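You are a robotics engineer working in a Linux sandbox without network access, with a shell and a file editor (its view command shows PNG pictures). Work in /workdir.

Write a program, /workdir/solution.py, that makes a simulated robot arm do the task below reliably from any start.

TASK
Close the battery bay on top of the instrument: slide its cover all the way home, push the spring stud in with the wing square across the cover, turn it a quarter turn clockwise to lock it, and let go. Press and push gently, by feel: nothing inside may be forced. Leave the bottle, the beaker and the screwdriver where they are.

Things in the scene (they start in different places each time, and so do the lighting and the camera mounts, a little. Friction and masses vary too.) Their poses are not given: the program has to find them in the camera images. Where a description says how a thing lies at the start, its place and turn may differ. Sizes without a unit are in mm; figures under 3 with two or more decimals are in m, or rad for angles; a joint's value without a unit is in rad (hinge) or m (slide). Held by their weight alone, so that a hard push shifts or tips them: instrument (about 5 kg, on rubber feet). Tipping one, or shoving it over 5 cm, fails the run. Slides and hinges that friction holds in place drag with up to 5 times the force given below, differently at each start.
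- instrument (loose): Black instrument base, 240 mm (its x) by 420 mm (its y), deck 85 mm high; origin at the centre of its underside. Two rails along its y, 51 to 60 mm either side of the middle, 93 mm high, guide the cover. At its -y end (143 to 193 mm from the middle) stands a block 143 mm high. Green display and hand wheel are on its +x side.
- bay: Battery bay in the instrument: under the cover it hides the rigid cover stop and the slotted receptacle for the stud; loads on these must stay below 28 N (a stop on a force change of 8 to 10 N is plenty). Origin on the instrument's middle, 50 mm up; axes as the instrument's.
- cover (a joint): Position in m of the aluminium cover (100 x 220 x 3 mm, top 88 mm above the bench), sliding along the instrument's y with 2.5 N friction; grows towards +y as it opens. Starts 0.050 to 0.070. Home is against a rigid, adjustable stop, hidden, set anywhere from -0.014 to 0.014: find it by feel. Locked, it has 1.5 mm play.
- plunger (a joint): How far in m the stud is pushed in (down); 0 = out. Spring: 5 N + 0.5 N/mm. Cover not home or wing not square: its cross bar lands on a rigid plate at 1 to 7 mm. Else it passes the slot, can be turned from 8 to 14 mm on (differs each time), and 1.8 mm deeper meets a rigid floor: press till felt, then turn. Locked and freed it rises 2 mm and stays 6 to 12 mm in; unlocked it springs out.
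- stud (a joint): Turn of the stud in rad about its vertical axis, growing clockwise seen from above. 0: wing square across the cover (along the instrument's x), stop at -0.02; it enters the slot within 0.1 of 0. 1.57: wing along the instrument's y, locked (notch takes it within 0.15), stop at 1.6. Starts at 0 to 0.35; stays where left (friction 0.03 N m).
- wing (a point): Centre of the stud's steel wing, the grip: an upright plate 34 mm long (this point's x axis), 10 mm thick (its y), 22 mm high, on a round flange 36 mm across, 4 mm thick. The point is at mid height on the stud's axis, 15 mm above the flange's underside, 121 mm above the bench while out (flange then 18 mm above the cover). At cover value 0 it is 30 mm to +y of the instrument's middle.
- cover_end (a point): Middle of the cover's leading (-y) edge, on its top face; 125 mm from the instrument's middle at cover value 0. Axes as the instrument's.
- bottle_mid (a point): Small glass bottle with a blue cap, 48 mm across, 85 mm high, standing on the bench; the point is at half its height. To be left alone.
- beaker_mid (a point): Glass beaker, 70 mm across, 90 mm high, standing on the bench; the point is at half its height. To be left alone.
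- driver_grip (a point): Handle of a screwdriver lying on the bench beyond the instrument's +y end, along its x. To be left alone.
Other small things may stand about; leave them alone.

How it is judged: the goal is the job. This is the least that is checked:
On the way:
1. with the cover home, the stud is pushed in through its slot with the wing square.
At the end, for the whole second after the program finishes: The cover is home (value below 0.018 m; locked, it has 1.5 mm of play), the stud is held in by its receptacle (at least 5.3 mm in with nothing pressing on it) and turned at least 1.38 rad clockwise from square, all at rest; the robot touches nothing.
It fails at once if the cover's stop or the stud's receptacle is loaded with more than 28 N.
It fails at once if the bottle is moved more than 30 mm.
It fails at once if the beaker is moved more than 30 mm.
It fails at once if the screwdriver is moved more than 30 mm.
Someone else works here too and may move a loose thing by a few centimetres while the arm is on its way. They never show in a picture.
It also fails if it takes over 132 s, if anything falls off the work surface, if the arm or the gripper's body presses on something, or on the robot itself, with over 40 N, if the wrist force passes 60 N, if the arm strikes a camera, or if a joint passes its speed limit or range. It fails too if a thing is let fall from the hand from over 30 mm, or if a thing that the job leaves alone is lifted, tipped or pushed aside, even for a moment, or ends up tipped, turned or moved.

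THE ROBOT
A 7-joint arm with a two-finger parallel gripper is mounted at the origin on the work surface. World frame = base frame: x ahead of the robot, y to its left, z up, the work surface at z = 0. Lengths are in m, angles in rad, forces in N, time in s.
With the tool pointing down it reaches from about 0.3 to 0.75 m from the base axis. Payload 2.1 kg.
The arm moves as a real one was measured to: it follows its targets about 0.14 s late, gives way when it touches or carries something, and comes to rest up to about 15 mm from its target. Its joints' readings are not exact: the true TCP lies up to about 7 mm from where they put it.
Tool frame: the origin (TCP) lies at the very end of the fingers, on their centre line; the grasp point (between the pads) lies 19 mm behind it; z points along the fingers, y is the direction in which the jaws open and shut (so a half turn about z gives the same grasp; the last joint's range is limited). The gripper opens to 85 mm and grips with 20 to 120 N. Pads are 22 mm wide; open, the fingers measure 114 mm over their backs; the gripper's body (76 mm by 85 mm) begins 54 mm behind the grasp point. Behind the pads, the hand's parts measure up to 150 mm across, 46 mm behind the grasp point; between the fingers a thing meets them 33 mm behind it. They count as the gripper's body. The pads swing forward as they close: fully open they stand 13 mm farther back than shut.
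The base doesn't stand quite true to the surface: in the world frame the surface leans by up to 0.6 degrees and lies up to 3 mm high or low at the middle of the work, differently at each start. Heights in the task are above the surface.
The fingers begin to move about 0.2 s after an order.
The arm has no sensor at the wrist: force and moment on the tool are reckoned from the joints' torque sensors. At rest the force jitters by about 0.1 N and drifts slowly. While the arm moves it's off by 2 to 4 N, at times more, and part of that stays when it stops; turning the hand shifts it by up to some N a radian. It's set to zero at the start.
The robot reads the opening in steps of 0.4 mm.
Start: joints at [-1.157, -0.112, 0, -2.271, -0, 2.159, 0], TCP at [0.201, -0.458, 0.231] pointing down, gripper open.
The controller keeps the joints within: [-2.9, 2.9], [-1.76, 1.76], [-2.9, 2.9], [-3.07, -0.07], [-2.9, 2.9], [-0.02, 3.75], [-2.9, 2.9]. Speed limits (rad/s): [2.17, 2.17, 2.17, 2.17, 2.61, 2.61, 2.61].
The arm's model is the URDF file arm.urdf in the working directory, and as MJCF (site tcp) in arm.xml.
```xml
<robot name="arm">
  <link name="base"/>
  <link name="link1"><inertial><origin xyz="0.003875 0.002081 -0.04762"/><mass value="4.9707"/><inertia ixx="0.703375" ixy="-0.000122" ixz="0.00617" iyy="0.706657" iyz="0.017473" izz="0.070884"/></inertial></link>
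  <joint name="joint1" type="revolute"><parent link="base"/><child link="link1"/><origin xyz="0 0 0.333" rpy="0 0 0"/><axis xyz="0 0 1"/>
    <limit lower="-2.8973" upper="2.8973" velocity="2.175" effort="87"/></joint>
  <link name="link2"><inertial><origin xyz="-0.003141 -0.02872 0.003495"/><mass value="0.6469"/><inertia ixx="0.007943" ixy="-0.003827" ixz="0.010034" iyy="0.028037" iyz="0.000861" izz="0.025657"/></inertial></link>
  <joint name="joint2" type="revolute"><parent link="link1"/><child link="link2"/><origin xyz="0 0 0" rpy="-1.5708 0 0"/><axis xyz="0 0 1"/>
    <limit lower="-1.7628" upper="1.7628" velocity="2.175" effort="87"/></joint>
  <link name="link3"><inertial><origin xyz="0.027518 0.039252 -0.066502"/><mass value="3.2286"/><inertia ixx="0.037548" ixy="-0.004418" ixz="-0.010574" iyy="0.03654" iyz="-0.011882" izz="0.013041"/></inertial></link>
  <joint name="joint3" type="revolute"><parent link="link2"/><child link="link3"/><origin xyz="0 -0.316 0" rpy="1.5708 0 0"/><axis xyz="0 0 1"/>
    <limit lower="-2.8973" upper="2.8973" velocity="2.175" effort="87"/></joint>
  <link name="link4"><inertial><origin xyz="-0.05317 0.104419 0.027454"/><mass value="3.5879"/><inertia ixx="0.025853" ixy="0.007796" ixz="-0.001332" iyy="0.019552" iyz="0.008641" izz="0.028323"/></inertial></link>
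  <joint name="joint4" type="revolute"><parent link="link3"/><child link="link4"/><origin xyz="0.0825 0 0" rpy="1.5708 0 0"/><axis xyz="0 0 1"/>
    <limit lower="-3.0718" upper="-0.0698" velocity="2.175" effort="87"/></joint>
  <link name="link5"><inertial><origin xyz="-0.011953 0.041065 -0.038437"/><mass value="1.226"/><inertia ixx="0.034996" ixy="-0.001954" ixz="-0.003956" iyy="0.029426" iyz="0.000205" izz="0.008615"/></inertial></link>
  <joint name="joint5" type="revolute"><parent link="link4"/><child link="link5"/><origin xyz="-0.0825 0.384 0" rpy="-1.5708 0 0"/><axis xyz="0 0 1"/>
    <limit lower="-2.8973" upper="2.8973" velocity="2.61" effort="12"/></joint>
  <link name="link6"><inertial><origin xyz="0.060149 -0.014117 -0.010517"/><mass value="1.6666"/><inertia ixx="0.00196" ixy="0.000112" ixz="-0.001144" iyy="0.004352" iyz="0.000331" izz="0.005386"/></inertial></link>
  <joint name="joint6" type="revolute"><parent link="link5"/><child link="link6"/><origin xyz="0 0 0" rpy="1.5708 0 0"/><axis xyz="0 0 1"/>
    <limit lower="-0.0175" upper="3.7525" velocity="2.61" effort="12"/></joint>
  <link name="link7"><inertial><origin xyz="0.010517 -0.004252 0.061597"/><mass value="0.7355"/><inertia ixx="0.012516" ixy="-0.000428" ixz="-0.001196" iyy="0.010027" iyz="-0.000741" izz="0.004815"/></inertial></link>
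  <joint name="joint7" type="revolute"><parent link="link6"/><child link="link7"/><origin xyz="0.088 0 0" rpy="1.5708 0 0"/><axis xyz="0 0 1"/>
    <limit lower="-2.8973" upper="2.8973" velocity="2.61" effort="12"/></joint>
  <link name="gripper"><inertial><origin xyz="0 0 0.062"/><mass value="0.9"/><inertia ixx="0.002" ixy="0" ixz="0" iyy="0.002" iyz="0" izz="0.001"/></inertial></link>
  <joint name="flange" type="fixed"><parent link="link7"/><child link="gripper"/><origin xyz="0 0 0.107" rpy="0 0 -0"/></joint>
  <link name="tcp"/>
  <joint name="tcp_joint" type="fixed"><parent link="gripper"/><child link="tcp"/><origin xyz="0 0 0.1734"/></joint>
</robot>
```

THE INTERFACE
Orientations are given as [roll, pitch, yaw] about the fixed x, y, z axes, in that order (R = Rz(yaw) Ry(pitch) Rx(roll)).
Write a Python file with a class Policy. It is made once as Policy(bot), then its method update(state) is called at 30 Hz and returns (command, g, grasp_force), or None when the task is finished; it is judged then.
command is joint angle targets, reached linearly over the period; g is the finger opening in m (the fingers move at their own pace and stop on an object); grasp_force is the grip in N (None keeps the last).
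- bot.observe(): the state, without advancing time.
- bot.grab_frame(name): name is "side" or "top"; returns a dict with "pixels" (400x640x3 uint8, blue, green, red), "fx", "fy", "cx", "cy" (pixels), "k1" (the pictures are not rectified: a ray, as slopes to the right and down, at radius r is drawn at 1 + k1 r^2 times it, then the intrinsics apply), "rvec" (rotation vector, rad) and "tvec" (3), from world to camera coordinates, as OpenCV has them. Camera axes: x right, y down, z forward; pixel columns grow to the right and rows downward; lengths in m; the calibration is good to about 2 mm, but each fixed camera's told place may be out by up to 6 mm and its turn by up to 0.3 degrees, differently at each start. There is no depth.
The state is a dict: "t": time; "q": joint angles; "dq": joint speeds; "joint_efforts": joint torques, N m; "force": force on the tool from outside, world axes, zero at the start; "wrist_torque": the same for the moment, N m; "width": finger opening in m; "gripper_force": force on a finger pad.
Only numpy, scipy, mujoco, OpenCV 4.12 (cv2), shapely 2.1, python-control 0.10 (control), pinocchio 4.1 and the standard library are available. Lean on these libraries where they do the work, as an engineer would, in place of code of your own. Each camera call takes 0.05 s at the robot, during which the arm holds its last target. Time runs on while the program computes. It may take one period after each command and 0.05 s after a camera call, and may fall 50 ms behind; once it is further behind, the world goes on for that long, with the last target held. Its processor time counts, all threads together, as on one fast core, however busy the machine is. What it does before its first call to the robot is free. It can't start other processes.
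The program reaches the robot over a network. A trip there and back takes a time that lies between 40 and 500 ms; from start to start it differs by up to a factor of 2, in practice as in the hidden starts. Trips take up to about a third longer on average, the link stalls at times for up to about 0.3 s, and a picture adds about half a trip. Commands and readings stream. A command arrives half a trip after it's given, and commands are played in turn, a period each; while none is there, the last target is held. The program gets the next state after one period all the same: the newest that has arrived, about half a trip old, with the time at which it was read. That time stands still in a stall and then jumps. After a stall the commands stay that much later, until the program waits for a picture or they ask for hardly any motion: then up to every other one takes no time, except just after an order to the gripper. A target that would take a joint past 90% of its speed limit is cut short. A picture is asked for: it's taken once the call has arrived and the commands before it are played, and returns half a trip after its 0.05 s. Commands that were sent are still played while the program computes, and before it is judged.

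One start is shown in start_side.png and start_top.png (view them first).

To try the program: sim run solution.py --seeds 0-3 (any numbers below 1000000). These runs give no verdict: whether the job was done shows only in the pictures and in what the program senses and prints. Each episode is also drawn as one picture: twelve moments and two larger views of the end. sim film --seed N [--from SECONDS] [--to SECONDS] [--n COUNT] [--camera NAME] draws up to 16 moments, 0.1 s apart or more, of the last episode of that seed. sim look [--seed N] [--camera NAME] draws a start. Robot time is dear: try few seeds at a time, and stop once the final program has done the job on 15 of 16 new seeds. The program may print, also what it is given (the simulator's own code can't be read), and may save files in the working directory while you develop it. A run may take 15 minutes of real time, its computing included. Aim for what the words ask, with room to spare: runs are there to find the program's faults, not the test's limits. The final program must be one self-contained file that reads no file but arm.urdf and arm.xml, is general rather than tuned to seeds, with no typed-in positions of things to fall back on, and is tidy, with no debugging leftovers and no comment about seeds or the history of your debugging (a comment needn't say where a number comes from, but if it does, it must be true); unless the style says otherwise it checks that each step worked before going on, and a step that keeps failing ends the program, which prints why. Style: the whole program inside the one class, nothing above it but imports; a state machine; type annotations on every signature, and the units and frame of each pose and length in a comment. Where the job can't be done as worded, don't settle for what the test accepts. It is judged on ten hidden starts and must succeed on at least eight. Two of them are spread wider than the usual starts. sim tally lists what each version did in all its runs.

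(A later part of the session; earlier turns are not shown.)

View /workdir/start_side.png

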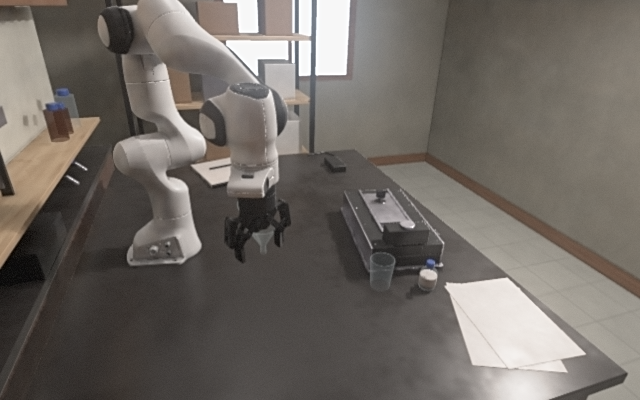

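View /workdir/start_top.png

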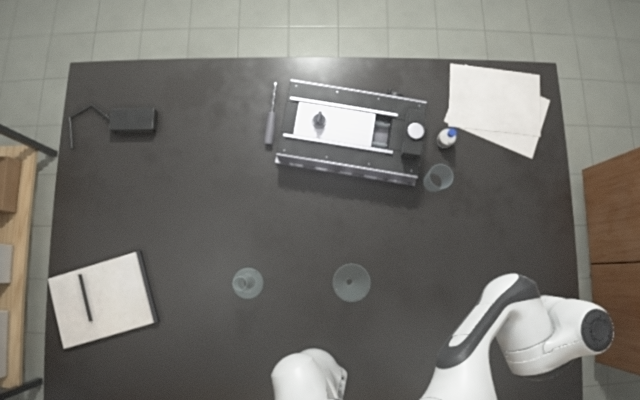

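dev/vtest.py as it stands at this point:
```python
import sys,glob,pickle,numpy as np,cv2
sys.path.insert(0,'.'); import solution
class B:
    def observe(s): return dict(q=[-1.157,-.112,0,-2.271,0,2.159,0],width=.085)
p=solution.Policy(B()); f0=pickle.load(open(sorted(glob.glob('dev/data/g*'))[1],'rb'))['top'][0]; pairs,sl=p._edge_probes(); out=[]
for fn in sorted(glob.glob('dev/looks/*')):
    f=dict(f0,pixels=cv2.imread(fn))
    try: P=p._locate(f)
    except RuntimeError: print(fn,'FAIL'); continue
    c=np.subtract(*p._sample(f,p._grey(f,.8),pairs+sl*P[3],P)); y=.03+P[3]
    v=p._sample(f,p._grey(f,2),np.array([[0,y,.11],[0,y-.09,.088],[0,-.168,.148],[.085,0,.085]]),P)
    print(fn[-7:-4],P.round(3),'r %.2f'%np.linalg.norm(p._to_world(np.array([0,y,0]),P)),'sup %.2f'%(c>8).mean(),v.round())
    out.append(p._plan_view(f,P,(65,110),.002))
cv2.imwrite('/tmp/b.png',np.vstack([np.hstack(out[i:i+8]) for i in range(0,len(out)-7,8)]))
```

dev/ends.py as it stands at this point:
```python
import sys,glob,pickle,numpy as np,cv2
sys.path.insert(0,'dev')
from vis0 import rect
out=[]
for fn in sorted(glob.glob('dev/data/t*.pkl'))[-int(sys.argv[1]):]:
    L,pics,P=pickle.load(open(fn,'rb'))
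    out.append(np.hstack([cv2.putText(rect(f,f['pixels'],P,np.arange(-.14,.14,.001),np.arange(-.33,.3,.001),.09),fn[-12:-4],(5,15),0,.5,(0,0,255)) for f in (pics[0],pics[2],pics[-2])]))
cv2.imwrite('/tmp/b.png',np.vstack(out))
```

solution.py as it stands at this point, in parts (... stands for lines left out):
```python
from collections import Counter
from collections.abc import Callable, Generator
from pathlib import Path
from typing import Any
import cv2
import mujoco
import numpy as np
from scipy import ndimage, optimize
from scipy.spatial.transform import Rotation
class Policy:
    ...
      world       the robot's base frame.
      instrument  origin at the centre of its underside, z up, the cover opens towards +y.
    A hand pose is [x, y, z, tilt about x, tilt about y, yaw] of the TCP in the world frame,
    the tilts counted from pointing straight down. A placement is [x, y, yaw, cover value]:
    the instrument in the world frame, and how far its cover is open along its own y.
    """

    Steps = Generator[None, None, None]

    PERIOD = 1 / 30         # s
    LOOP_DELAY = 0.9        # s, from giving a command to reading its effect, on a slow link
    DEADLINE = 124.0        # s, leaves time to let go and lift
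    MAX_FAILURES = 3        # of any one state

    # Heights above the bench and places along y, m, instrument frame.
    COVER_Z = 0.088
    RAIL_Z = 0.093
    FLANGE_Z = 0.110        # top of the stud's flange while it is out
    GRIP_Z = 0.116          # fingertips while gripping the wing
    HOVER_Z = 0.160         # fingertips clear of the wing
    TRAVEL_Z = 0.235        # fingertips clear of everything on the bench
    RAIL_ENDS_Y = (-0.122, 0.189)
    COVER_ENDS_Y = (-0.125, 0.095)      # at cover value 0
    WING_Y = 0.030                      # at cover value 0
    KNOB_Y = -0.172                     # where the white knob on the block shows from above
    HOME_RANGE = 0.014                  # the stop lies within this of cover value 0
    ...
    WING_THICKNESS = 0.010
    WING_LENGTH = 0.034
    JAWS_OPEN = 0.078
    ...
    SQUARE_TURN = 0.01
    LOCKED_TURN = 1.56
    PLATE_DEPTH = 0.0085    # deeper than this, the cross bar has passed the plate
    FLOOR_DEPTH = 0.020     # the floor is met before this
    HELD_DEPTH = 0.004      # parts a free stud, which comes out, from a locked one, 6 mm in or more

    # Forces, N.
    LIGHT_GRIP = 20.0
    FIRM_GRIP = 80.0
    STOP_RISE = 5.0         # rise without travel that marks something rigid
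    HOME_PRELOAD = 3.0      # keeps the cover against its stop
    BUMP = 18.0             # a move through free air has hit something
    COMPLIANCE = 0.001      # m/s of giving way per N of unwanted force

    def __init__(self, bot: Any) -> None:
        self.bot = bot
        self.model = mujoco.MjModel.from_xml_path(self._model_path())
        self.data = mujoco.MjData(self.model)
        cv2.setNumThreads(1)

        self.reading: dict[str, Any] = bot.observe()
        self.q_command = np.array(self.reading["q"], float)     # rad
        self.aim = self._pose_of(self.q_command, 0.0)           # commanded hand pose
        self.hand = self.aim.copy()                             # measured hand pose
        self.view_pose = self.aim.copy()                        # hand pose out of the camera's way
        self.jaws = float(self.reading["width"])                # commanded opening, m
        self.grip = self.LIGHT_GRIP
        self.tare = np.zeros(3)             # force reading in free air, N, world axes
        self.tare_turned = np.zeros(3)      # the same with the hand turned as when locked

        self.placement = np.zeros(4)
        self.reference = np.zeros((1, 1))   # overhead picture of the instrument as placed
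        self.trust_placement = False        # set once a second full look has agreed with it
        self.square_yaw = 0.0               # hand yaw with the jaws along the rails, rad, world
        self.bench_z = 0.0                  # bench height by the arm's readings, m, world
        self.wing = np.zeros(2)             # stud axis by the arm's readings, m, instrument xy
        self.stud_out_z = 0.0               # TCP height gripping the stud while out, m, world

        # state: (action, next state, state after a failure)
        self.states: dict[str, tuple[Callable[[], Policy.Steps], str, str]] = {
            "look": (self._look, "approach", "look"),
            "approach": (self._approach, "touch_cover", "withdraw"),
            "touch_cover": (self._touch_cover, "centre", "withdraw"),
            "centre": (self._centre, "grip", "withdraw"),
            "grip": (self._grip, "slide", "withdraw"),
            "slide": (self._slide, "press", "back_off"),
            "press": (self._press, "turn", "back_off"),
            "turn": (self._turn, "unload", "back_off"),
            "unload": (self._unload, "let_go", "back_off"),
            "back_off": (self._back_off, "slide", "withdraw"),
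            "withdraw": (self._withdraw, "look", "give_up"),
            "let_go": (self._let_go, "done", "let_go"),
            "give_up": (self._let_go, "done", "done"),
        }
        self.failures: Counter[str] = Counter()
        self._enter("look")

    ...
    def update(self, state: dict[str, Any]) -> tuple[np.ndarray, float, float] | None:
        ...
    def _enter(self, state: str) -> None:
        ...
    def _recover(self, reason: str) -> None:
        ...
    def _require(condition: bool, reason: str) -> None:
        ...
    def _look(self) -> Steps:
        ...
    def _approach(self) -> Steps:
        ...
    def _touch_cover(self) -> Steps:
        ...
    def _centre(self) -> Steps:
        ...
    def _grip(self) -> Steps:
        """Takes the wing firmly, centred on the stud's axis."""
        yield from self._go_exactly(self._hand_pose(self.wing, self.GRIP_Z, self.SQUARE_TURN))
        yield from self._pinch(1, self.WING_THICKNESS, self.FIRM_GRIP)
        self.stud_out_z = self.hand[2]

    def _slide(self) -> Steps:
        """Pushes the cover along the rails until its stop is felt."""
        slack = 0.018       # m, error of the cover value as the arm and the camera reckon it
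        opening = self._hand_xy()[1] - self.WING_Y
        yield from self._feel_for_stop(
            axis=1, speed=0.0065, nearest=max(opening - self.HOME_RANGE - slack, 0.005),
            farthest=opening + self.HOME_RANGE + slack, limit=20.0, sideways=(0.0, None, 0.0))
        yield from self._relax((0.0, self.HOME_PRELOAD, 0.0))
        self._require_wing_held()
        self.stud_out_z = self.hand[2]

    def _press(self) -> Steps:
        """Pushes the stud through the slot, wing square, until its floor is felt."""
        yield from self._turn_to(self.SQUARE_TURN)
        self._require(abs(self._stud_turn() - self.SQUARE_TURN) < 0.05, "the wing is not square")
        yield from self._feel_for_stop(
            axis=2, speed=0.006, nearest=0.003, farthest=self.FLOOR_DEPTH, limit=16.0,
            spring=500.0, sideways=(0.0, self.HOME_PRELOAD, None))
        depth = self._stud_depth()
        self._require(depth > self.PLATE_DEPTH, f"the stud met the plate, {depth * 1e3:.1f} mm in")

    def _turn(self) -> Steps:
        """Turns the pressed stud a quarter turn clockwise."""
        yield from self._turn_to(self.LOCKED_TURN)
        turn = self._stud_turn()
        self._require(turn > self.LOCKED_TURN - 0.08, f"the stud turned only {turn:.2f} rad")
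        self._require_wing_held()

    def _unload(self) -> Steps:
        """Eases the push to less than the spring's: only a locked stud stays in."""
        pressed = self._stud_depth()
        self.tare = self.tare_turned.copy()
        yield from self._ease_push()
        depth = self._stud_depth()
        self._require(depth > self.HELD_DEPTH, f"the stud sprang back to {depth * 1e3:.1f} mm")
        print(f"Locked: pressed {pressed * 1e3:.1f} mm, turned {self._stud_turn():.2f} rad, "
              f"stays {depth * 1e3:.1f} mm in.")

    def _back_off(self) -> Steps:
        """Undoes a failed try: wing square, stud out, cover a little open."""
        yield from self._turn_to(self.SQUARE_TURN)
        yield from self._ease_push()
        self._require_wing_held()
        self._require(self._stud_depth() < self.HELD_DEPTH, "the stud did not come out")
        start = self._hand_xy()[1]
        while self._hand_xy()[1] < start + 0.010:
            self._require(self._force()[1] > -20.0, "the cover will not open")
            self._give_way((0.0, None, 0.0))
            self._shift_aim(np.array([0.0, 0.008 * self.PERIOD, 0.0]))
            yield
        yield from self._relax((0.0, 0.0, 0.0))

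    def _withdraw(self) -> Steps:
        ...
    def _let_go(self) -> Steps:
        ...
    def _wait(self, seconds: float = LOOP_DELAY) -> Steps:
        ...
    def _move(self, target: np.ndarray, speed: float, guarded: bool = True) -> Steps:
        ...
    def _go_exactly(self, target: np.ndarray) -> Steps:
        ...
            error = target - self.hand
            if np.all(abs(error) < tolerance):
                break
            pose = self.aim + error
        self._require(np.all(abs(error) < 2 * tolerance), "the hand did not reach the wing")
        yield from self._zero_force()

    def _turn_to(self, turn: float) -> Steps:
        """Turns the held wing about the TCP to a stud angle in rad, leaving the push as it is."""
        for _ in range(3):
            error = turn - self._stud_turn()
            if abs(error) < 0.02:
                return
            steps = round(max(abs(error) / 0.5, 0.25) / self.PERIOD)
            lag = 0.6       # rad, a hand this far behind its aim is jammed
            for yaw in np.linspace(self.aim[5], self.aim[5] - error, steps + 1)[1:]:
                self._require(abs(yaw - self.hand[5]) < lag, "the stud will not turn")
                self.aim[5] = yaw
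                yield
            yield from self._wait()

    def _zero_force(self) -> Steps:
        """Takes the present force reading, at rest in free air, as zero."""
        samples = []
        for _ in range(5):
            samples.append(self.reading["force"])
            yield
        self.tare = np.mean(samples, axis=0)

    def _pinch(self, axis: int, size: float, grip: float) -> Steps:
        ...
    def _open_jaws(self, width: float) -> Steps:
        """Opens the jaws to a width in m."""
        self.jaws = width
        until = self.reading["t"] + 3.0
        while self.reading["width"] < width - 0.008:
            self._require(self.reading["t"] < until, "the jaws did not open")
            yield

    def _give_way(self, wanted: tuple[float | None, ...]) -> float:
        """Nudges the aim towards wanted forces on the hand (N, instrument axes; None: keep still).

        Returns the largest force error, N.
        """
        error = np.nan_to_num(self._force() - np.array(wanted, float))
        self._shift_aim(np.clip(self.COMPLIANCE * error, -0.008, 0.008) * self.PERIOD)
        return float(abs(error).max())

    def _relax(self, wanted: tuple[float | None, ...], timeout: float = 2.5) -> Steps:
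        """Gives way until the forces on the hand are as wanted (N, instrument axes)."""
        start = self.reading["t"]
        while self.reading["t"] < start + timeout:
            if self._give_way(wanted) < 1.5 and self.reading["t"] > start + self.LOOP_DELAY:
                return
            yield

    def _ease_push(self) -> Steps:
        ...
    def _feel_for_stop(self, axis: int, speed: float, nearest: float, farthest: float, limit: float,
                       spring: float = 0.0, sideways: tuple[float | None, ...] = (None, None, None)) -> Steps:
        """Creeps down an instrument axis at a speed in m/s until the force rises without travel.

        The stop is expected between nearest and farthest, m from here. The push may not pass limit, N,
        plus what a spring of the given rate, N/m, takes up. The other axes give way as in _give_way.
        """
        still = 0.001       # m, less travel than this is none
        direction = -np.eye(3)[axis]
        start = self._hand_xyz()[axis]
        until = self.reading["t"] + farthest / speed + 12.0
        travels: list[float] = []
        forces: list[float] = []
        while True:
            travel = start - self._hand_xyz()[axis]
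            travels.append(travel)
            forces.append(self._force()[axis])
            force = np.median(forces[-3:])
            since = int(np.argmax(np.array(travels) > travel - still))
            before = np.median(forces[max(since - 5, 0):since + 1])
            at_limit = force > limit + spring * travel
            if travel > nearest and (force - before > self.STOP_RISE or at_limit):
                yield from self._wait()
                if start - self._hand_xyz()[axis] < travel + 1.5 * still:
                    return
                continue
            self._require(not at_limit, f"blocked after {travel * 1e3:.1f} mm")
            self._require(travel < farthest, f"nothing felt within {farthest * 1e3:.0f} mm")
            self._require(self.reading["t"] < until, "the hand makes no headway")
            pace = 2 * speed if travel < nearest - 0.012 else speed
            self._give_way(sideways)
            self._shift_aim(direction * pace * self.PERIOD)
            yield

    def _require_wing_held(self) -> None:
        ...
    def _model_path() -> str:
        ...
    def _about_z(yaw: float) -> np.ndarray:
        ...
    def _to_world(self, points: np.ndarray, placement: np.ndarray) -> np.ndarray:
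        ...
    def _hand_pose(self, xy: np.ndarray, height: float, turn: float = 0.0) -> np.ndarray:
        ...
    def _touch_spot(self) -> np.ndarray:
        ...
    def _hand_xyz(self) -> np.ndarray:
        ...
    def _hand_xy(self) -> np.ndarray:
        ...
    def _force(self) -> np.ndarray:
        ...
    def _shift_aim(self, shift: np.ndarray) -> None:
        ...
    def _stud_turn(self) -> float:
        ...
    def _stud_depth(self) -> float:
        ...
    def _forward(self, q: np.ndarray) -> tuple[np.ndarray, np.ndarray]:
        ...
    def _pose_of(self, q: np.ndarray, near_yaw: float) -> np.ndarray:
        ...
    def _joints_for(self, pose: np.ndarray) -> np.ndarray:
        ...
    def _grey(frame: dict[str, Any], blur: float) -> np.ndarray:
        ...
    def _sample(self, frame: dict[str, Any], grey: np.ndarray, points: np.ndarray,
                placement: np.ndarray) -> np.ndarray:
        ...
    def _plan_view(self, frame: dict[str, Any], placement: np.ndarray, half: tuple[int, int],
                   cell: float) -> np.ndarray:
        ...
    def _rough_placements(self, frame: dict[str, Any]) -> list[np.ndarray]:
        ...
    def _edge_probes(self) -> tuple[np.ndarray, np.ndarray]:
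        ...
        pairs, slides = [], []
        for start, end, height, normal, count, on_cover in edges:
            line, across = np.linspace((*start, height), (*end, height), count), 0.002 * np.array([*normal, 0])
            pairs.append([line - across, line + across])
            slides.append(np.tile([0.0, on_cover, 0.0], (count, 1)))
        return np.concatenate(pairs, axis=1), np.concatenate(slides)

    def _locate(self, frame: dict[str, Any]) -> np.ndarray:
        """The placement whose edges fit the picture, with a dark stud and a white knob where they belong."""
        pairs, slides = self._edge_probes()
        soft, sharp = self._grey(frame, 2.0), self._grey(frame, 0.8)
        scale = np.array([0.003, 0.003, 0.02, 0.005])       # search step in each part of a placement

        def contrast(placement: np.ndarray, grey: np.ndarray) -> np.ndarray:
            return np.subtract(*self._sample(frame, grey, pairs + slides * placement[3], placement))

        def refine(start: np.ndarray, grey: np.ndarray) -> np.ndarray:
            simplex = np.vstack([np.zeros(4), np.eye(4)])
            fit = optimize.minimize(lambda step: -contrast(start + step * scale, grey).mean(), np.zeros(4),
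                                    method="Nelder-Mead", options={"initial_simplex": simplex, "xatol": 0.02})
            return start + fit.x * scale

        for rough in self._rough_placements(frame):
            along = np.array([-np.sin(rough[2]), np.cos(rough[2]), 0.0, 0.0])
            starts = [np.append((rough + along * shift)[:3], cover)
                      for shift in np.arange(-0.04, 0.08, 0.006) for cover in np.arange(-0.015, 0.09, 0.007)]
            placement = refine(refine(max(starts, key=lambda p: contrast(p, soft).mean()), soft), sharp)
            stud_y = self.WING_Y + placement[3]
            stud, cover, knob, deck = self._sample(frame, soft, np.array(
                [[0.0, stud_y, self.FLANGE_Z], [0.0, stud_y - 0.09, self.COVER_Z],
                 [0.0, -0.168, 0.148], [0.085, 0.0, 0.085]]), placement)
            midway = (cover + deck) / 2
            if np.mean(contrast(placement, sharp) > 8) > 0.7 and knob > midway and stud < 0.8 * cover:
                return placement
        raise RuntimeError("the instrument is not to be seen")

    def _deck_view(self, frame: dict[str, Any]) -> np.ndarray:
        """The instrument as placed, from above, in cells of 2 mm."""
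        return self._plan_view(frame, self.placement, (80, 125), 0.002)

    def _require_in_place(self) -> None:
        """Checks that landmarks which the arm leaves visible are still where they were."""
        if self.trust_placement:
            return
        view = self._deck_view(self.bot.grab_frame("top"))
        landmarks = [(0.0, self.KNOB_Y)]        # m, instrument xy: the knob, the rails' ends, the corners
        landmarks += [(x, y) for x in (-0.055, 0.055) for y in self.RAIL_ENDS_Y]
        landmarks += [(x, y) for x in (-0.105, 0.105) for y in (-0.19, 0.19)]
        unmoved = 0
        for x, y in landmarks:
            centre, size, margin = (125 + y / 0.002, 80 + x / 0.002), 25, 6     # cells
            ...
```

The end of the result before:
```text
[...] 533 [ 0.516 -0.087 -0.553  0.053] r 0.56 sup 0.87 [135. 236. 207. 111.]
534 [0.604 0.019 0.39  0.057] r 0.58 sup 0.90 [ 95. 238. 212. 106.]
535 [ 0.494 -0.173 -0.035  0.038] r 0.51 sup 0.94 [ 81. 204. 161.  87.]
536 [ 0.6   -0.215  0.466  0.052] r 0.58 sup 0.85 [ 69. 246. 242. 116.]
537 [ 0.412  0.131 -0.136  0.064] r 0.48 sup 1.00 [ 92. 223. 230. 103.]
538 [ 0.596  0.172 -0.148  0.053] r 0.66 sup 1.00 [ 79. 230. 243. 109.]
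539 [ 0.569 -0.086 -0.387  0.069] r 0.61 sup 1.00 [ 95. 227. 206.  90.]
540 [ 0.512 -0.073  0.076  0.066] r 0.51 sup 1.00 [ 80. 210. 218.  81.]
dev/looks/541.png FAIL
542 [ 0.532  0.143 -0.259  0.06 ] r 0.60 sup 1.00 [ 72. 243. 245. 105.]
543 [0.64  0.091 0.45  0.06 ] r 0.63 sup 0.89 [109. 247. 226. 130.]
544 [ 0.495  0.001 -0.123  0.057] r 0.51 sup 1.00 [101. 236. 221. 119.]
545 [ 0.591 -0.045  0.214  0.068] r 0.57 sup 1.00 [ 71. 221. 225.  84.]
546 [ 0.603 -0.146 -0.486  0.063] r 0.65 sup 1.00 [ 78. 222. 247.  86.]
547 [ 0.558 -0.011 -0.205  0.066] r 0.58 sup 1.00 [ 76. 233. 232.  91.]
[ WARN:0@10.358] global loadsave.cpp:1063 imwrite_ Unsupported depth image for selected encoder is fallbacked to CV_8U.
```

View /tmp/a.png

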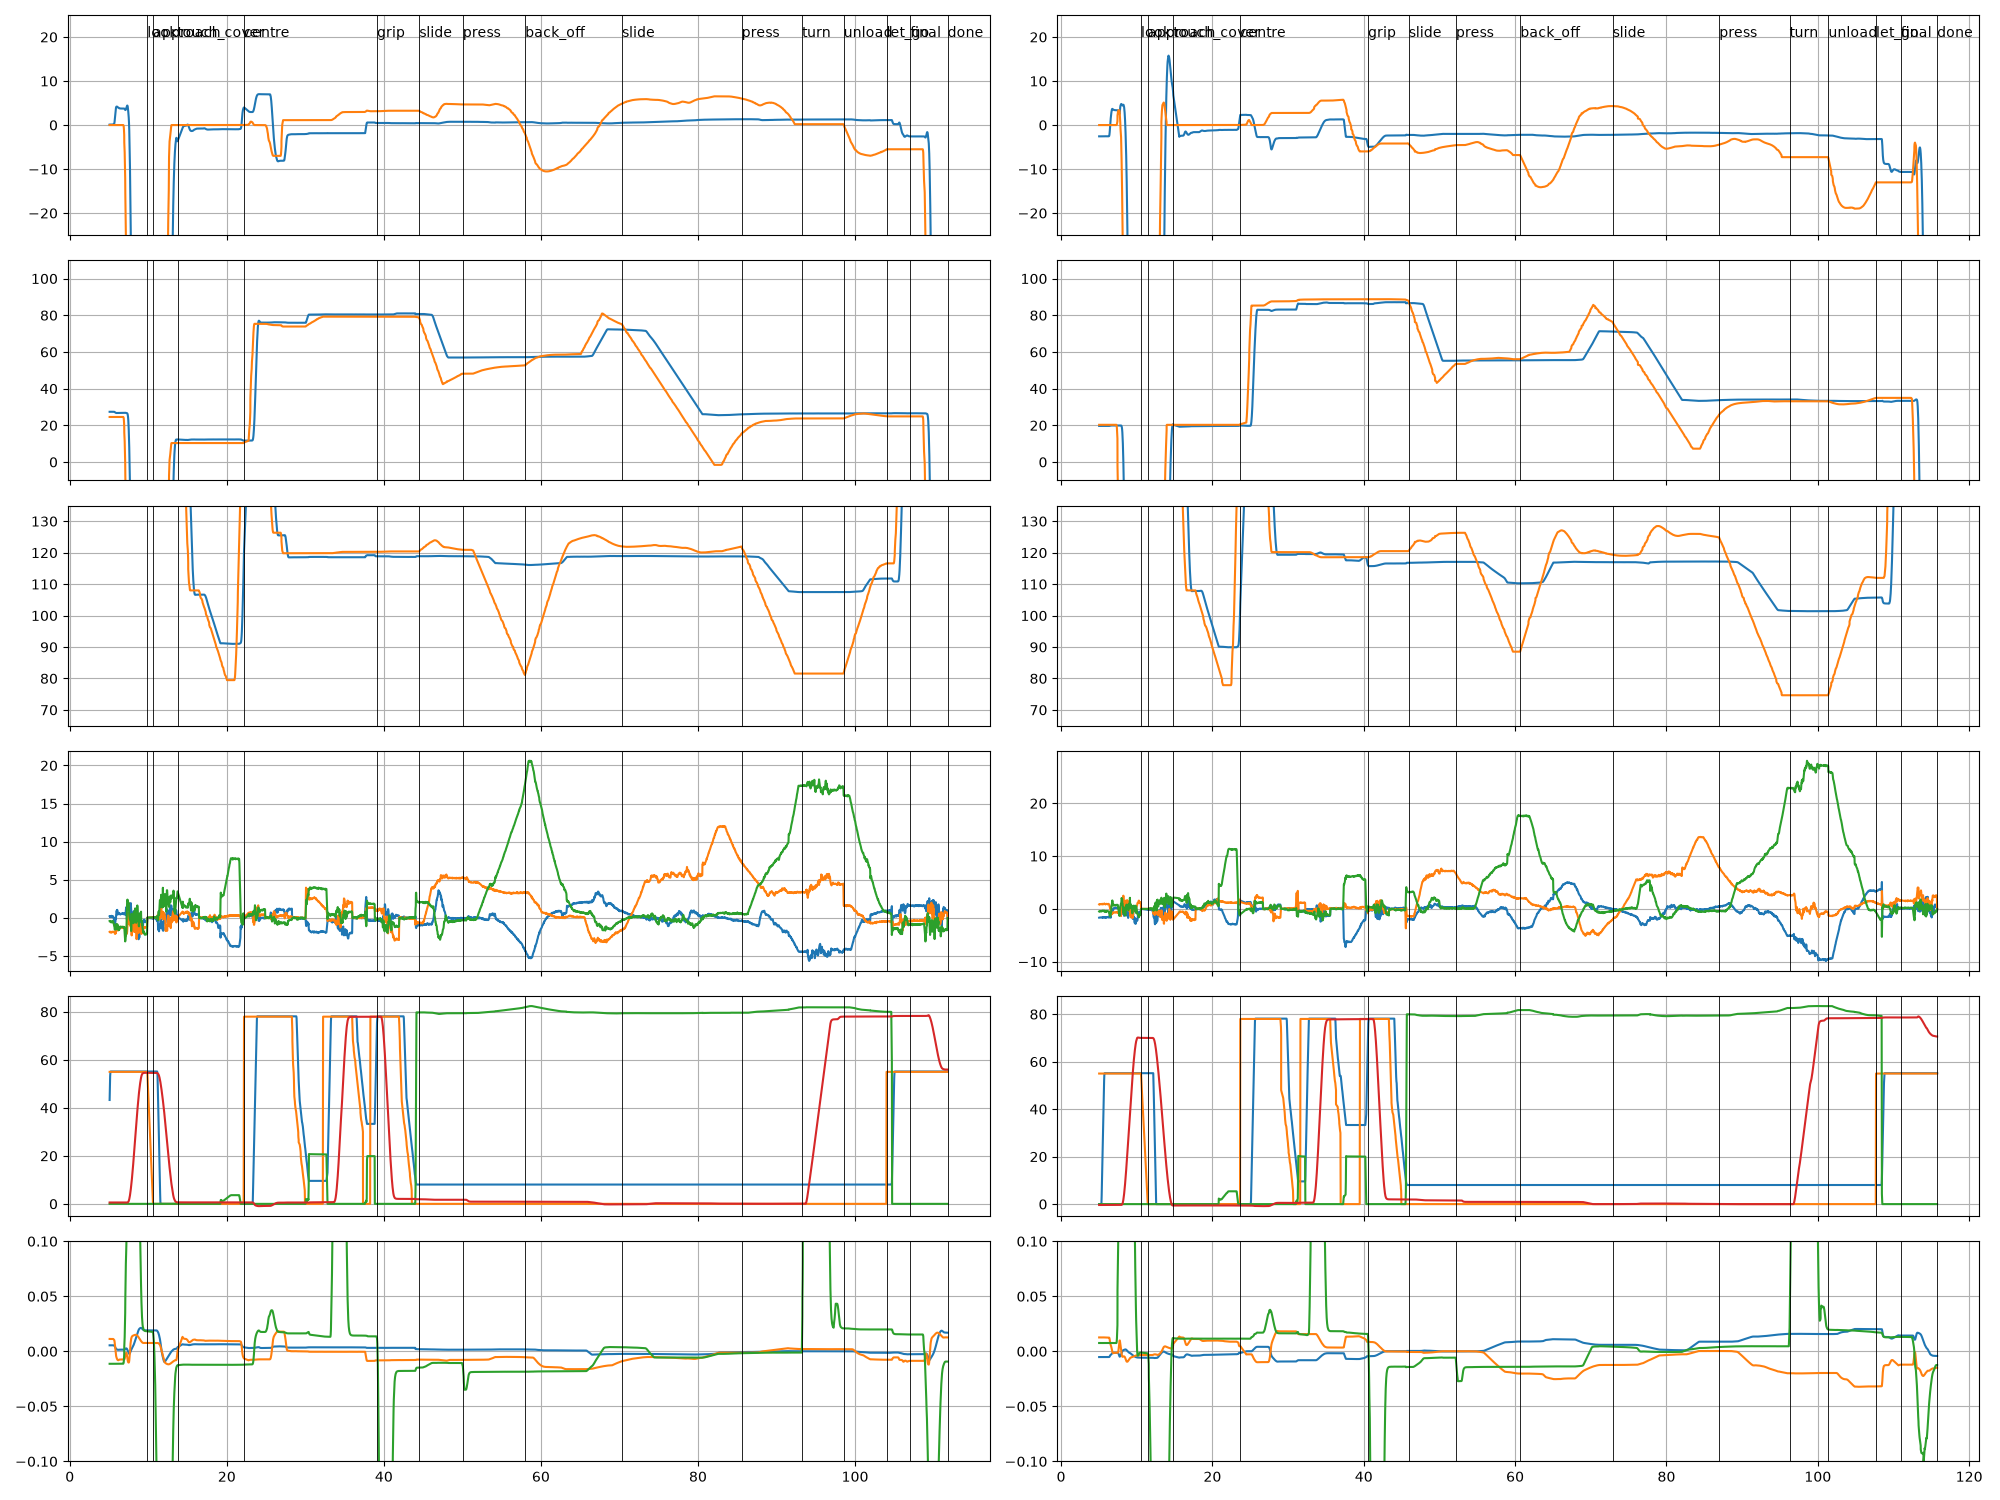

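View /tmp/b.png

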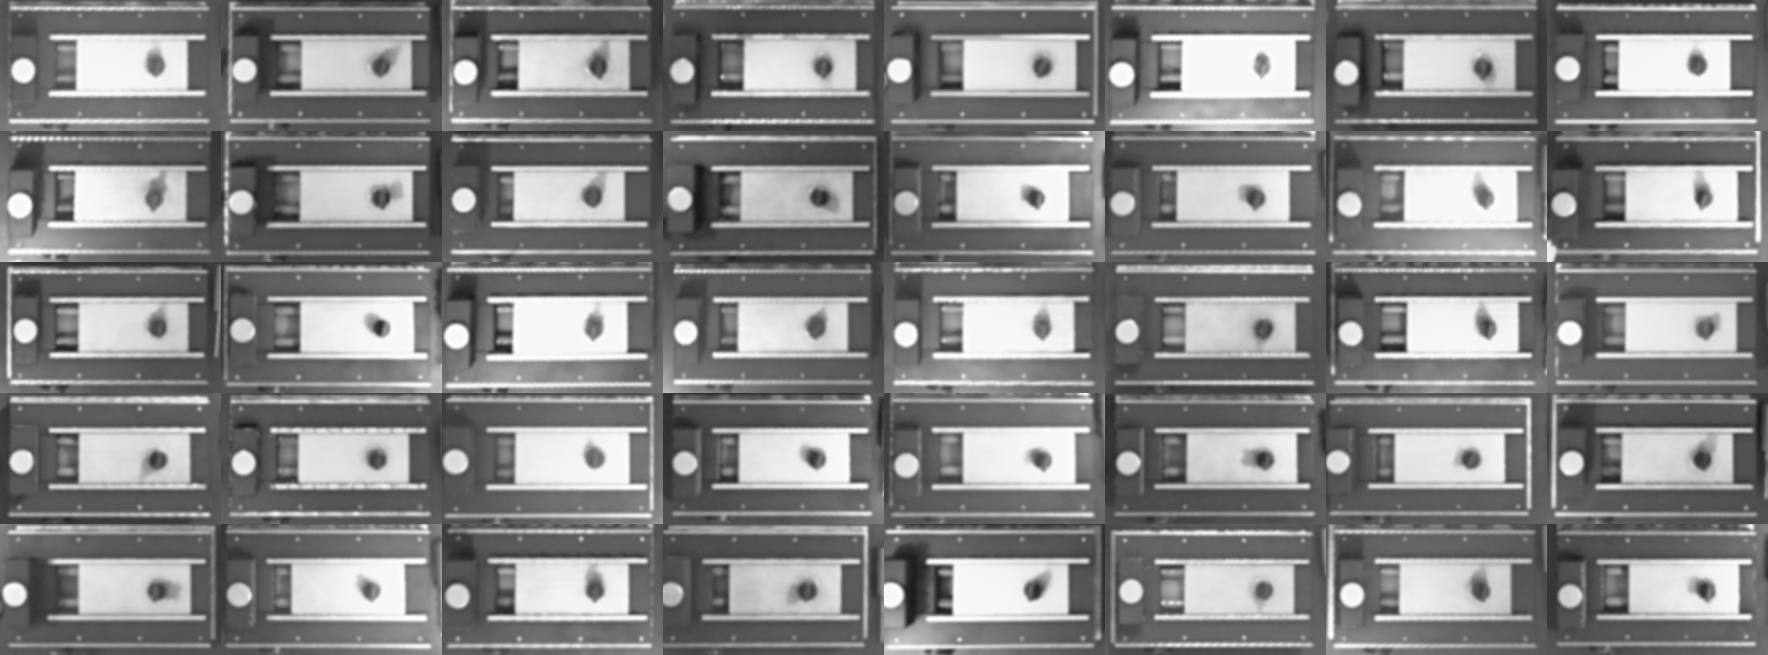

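```bash
cd /workdir; python -c "
import cv2,numpy as np
cv2.imwrite('/tmp/b.png',np.vstack([np.hstack([cv2.resize(cv2.imread(f'dev/looks/{i}.png')[30:260,140:500],None,fx=2.6,fy=2.6,interpolation=2) for i in r]) for r in ((541,505),(518,535))]))"
```

View /tmp/b.png

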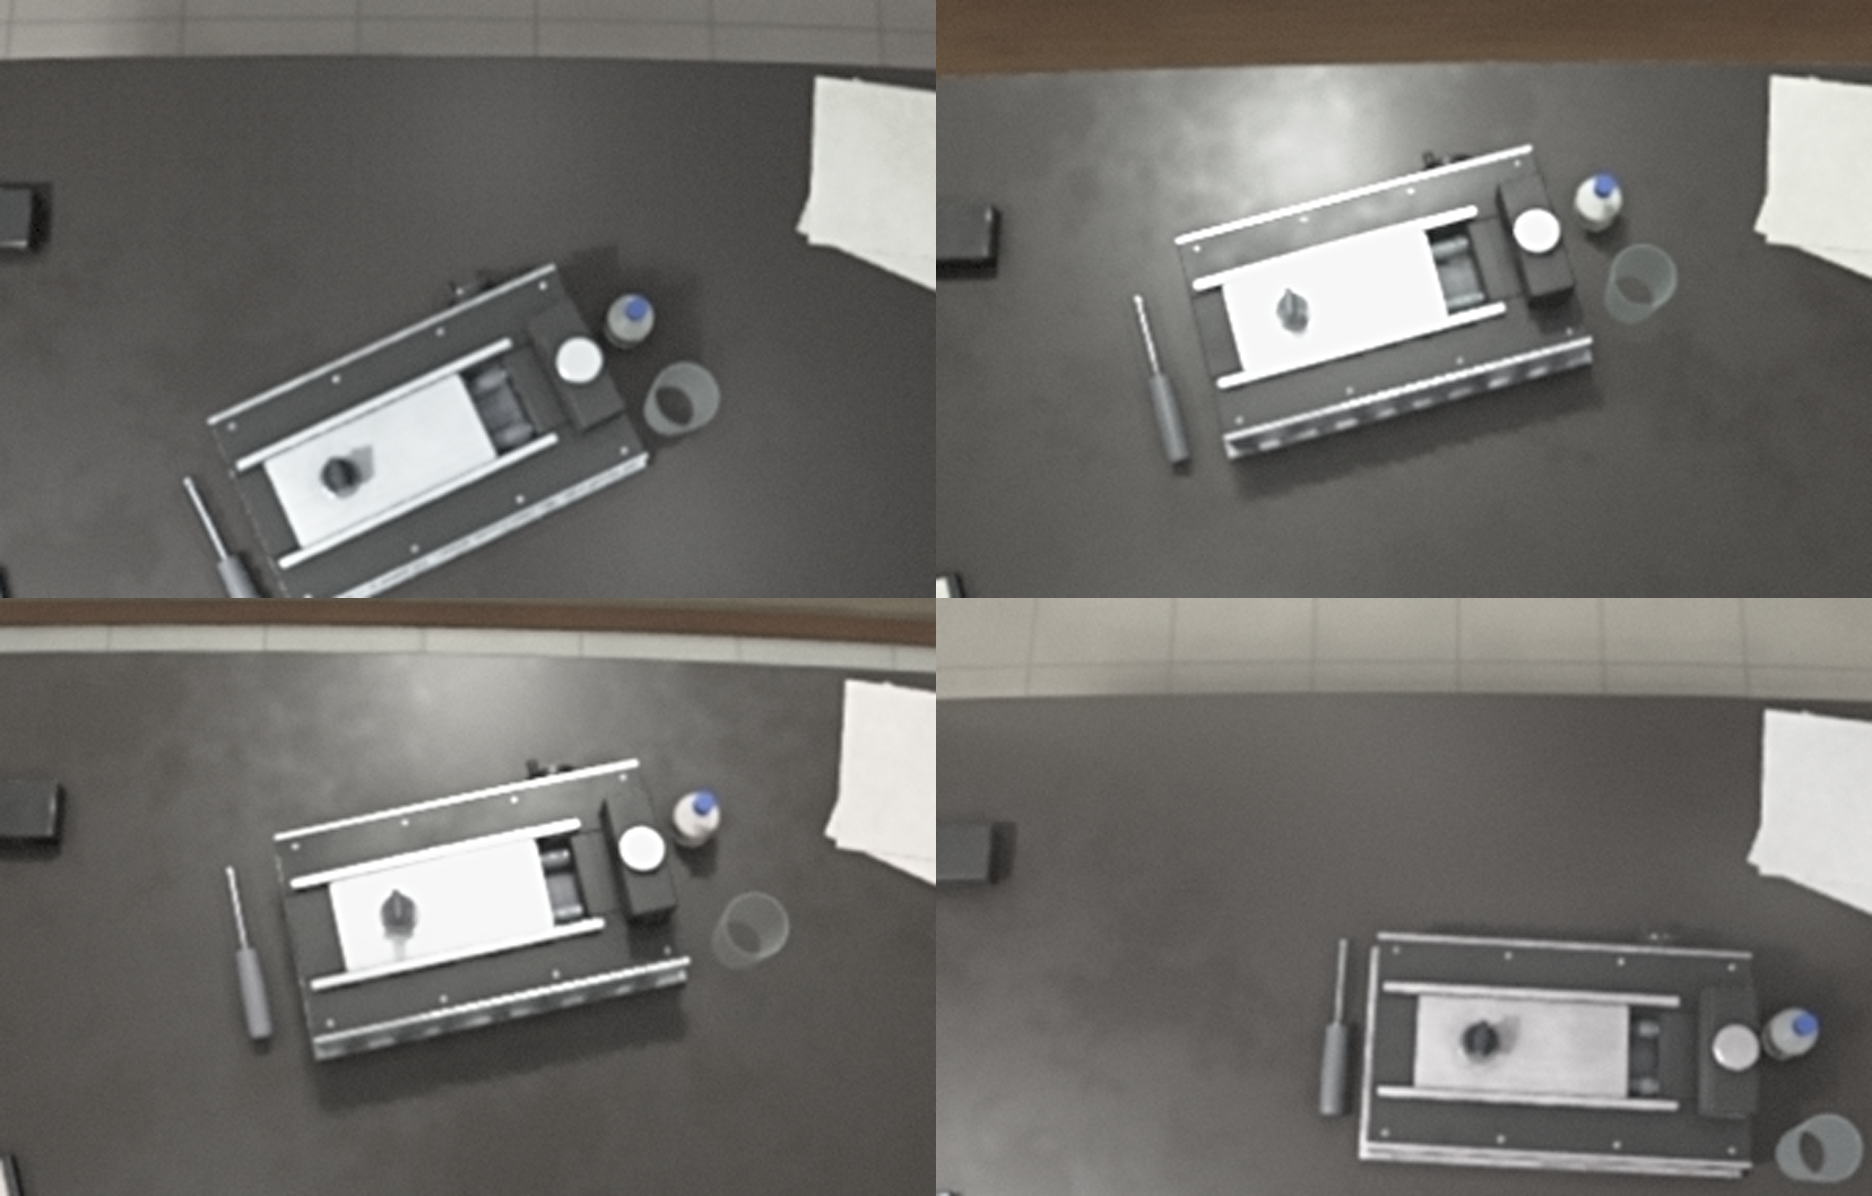

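```bash
cd /workdir; python - <<'E'
s=open('solution.py').read()
def R(a,b):
    global s
    assert s.count(a)==1,a
    s=s.replace(a,b)
a=s.index("    def _locate("); b=s.index("    def _deck_view")
s=s[:a]+'''    def _locate(self, frame: dict[str, Any]) -> np.ndarray:
        """The placement whose edges fit the picture, with a dark stud and a white knob where they belong."""
        pairs, slides = self._edge_probes()
        fixed = ~slides.any(axis=1)
        soft, sharp = self._grey(frame, 1.5), self._grey(frame, 0.8)

        def contrast(placement: np.ndarray, grey: np.ndarray) -> np.ndarray:
            return np.subtract(*self._sample(frame, grey, pairs + slides * placement[3], placement))

        def shifted(placement: np.ndarray, x: float, y: float, yaw: float, cover: float) -> np.ndarray:
            """The placement shifted in its own frame, m and rad."""
            return placement + (*self._about_z(placement[2])[:2, :2] @ (x, y), yaw, cover)

        def best(candidates: list[np.ndarray], probes: np.ndarray) -> np.ndarray:
            return max(candidates, key=lambda placement: contrast(placement, soft)[probes].sum())

        def polished(start: np.ndarray) -> np.ndarray:
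            scale = np.array([0.002, 0.002, 0.01, 0.002])       # first step in each part of a placement
            simplex = np.vstack([np.zeros(4), np.eye(4)])
            fit = optimize.minimize(lambda step: -contrast(start + step * scale, sharp).mean(), np.zeros(4),
                                    method="Nelder-Mead", options={"initial_simplex": simplex, "xatol": 0.02})
            return start + fit.x * scale

        for found in self._rough_placements(frame):
            # The long edges fix x and yaw, the rails' ends then fix y, the cover's ends its value.
            found = best([shifted(found, x, 0, yaw, 0) for x in np.linspace(-0.012, 0.012, 13)
                          for yaw in np.linspace(-0.09, 0.09, 19)], fixed)
            found = best([shifted(found, 0, y, 0, 0) for y in np.arange(-0.07, 0.05, 0.002)], fixed)
            found = best([np.append(found[:3], cover) for cover in np.arange(-0.02, 0.10, 0.002)], ~fixed)
            found = polished(found)
            stud_y = self.WING_Y + found[3]
            spots = np.array([[0.0, stud_y, self.FLANGE_Z], [0.0, stud_y - 0.09, self.COVER_Z],
                              [0.0, -0.168, 0.148], [0.085, 0.0, 0.085]])       # m, instrument frame
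            stud, cover, knob, deck = self._sample(frame, soft, spots, found)
            if np.mean(contrast(found, sharp) > 8) > 0.6 and knob > 1.1 * deck and stud < 0.85 * cover:
                return found
        raise RuntimeError("the instrument is not to be seen")

'''+s[b:]
a=s.index("    def _turn_to("); b=s.index("    def _zero_force")
s=s[:a]+'''    def _turn_to(self, turn: float, wanted: Forces) -> Steps:
        """Turns the held wing about the TCP to a stud angle in rad, giving way towards the wanted forces."""
        rate, jammed = 0.5, 0.7     # rad/s; rad that the hand may lag behind its aim
        for _ in range(3):
            error = turn - self._stud_turn()
            if abs(error) < 0.02:
                return
            sweep = np.linspace(self.aim[5], self.aim[5] - error, round(abs(error) / rate / self.PERIOD) + 2)
            for yaw in np.pad(sweep, (0, round(self.LOOP_DELAY / self.PERIOD)), mode="edge"):
                self._require(abs(yaw - self.hand[5]) < jammed, "the stud will not turn")
                share = self._stud_turn() / self.LOCKED_TURN
                self.tare = (1 - share) * self.tare_square + share * self.tare_turned
                self._give_way(wanted)
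                self.aim[5] = yaw
                yield

'''+s[b:]
R("    Steps = Generator[None, None, None]\n","    Steps = Generator[None, None, None]\n    Forces = tuple[float | None, ...]       # wanted on the hand, N, instrument axes; None: keep still\n")
s=s.replace("wanted: tuple[float | None, ...]","wanted: Forces").replace("sideways: tuple[float | None, ...]","sideways: Forces")
R("towards wanted forces on the hand (N, instrument axes; None: keep still).\n\n        Returns the largest force error, N.\n        \"\"\"","towards the wanted forces. Returns the largest force error, N.\"\"\"")
R("as wanted (N, instrument axes).","as wanted, for at most timeout s.")
R("        self.tare_turned = np.zeros(3)      # the same with the hand turned as when locked","        self.tare_square = np.zeros(3)      # the same at the wing, hand square\n        self.tare_turned = np.zeros(3)      # the same at the wing, hand turned as when locked")
R("""        self.stud_out_z = self.hand[2]

    def _slide""","""        self.tare_square = self.tare.copy()
        self.stud_out_z = self.hand[2]

    def _slide""")
R("""        yield from self._turn_to(self.SQUARE_TURN)
        self._require(abs""","""        yield from self._turn_to(self.SQUARE_TURN, (0.0, self.HOME_PRELOAD, 0.0))
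        self._require(abs""")
R("spring=500.0","spring=self.SPRING_RATE")
R("""        yield from self._turn_to(self.LOCKED_TURN)
""","""        push = self.SPRING_PRELOAD + self.SPRING_RATE * self._stud_depth() + self.FLOOR_PRELOAD
        yield from self._turn_to(self.LOCKED_TURN, (0.0, self.HOME_PRELOAD, push))
""")
R("""        yield from self._turn_to(self.SQUARE_TURN)
        yield from self._ease""","""        yield from self._turn_to(self.SQUARE_TURN, (0.0, 0.0, None))
        yield from self._ease""")
R("        self.tare = self.tare_turned.copy()\n","")
R("    BUMP = 18.0 ","    FLOOR_PRELOAD = 6.0     # keeps the stud on its floor while it turns\n    SPRING_PRELOAD = 5.0\n    SPRING_RATE = 500.0     # N/m\n    BUMP = 18.0 ")
open('solution.py','w').write(s)
E
cat >> dev/vtest.py <<'E'
print('calibrated first/final pictures')
for fn in sorted(glob.glob('dev/data/t*.pkl'))[2:]:
    L,pics,P=pickle.load(open(fn,'rb')); a=p._locate(pics[2 if len(pics)>5 else 0]); b=p._locate(pics[-2]); print(a.round(4),(b-a)[:3].round(4),b[3].round(4))
E
python dev/vtest.py
```

```text
500 [ 0.547  0.012 -0.108  0.058] r 0.57 sup 1.00 [111. 246. 244. 116.]
501 [0.518 0.103 0.131 0.066] r 0.54 sup 1.00 [ 80. 212. 233.  84.]
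502 [ 0.622  0.065 -0.047  0.058] r 0.64 sup 1.00 [ 79. 226. 245.  96.]
503 [ 0.578 -0.09  -0.105  0.067] r 0.59 sup 1.00 [ 90. 232. 216.  91.]
504 [ 0.514 -0.142  0.024  0.067] r 0.51 sup 1.00 [ 89. 233. 245.  98.]
505 [0.665 0.006 0.291 0.067] r 0.65 sup 0.78 [151. 247. 248. 177.]
506 [ 0.635 -0.127 -0.277  0.061] r 0.66 sup 1.00 [ 88. 229. 233.  86.]
507 [0.465 0.036 0.498 0.049] r 0.44 sup 1.00 [ 98. 246. 236. 114.]
508 [ 0.645 -0.2   -0.372  0.055] r 0.69 sup 1.00 [106. 242. 248. 120.]
509 [0.461 0.196 0.572 0.067] r 0.49 sup 1.00 [ 82. 213. 218.  79.]
510 [ 0.432 -0.057 -0.435  0.049] r 0.47 sup 1.00 [ 89. 224. 233.  96.]
511 [ 0.481 -0.095  0.44   0.062] r 0.44 sup 1.00 [ 64. 196. 218.  78.]
512 [0.618 0.091 0.045 0.054] r 0.64 sup 1.00 [106. 232. 190.  95.]
513 [ 0.602 -0.116 -0.153  0.052] r 0.62 sup 1.00 [ 92. 218. 212.  93.]
514 [ 0.666 -0.019 -0.417  0.062] r 0.71 sup 0.92 [116. 247. 232. 152.]
515 [ 0.633 -0.171 -0.048  0.064] r 0.64 sup 1.00 [107. 239. 211. 103.]
516 [ 0.45   0.134 -0.069  0.062] r 0.51 sup 1.00 [ 83. 227. 240.  95.]
517 [ 0.49   0.054 -0.438  0.062] r 0.55 sup 0.87 [ 69. 241. 212. 108.]
518 [ 0.653 -0.029  0.232  0.055] r 0.64 sup 0.73 [120. 247. 247. 136.]
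519 [ 0.525 -0.038 -0.215  0.054] r 0.54 sup 1.00 [ 92. 231. 246. 102.]
520 [ 0.653  0.011 -0.028  0.063] r 0.66 sup 1.00 [117. 247. 247. 143.]
521 [ 0.448 -0.127 -0.712  0.065] r 0.51 sup 1.00 [ 83. 215. 221.  86.]
522 [ 0.594  0.063 -0.337  0.068] r 0.65 sup 1.00 [ 94. 245. 232. 124.]
523 [ 0.528 -0.01  -0.302  0.063] r 0.56 sup 1.00 [101. 234. 246.  99.]
524 [ 0.485 -0.063 -0.404  0.063] r 0.52 sup 1.00 [ 79. 220. 229.  87.]
525 [ 0.511 -0.069 -0.431  0.06 ] r 0.55 sup 1.00 [ 80. 225. 232.  85.]
526 [ 0.5   -0.006  0.641  0.059] r 0.45 sup 0.85 [120. 242. 221. 111.]
527 [0.508 0.04  0.215 0.057] r 0.51 sup 1.00 [ 93. 234. 207.  90.]
528 [ 0.63  -0.134 -0.624  0.065] r 0.69 sup 1.00 [105. 240. 225. 103.]
529 [ 0.51  -0.126 -0.647  0.068] r 0.57 sup 1.00 [ 77. 218. 208.  82.]
530 [ 0.483 -0.077  0.384  0.056] r 0.45 sup 1.00 [ 92. 229. 221.  93.]
531 [0.481 0.213 0.277 0.056] r 0.54 sup 1.00 [ 61. 213. 229.  85.]
532 [0.571 0.015 0.848 0.063] r 0.51 sup 1.00 [ 88. 222. 238.  86.]
533 [ 0.517 -0.086 -0.551  0.052] r 0.56 sup 0.87 [135. 236. 208. 112.]
534 [0.604 0.019 0.39  0.057] r 0.58 sup 0.90 [ 95. 238. 212. 106.]
535 [ 0.494 -0.191 -0.035  0.056] r 0.51 sup 1.00 [ 81. 204. 182.  86.]
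536 [ 0.6   -0.215  0.466  0.052] r 0.58 sup 0.85 [ 69. 246. 242. 116.]
537 [ 0.412  0.131 -0.136  0.064] r 0.48 sup 1.00 [ 92. 223. 230. 103.]
538 [ 0.596  0.172 -0.148  0.053] r 0.66 sup 1.00 [ 79. 230. 243. 109.]
539 [ 0.569 -0.086 -0.387  0.069] r 0.61 sup 1.00 [ 95. 227. 206.  90.]
540 [ 0.512 -0.073  0.076  0.066] r 0.51 sup 1.00 [ 80. 210. 218.  81.]
541 [0.502 0.019 0.456 0.068] r 0.47 sup 1.00 [ 85. 234. 231.  84.]
542 [ 0.532  0.143 -0.259  0.06 ] r 0.60 sup 1.00 [ 72. 243. 245. 105.]
543 [0.64  0.091 0.45  0.06 ] r 0.63 sup 0.89 [109. 247. 226. 130.]
544 [ 0.495  0.001 -0.123  0.057] r 0.51 sup 1.00 [101. 236. 221. 119.]
545 [ 0.591 -0.045  0.214  0.068] r 0.57 sup 1.00 [ 71. 221. 225.  84.]
546 [ 0.603 -0.146 -0.487  0.063] r 0.65 sup 1.00 [ 78. 222. 247.  86.]
547 [ 0.558 -0.011 -0.205  0.066] r 0.58 sup 1.00 [ 76. 233. 232.  91.]
calibrated first/final pictures
[0.5901 0.0418 0.1368 0.0609] [-0.      0.     -0.0001] 0.0071
[ 0.533  -0.0061 -0.333   0.068 ] [-0.0001 -0.0002  0.0006] 0.0031
[ 0.5863 -0.0366 -0.761   0.0528] [-0.0126 -0.0133 -0.0002] 0.0026
[ 0.4603  0.0744 -0.2873  0.0496] [-0.      0.     -0.0001] -0.004
[0.5696 0.1946 0.0776 0.0659] [-0.0001 -0.     -0.0007] -0.0034
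[ 0.6309 -0.0992  0.3471  0.0631] [ 0. -0.  0.] 0.0089
[ 0.6735 -0.133  -0.0465  0.0596] [0.     0.     0.0001] 0.0044
[0.4434 0.136  0.2426 0.0553] [-0.      0.     -0.0002] 0.0033
[ WARN:0@9.612] global loadsave.cpp:1063 imwrite_ Unsupported depth image for selected encoder is fallbacked to CV_8U.
```

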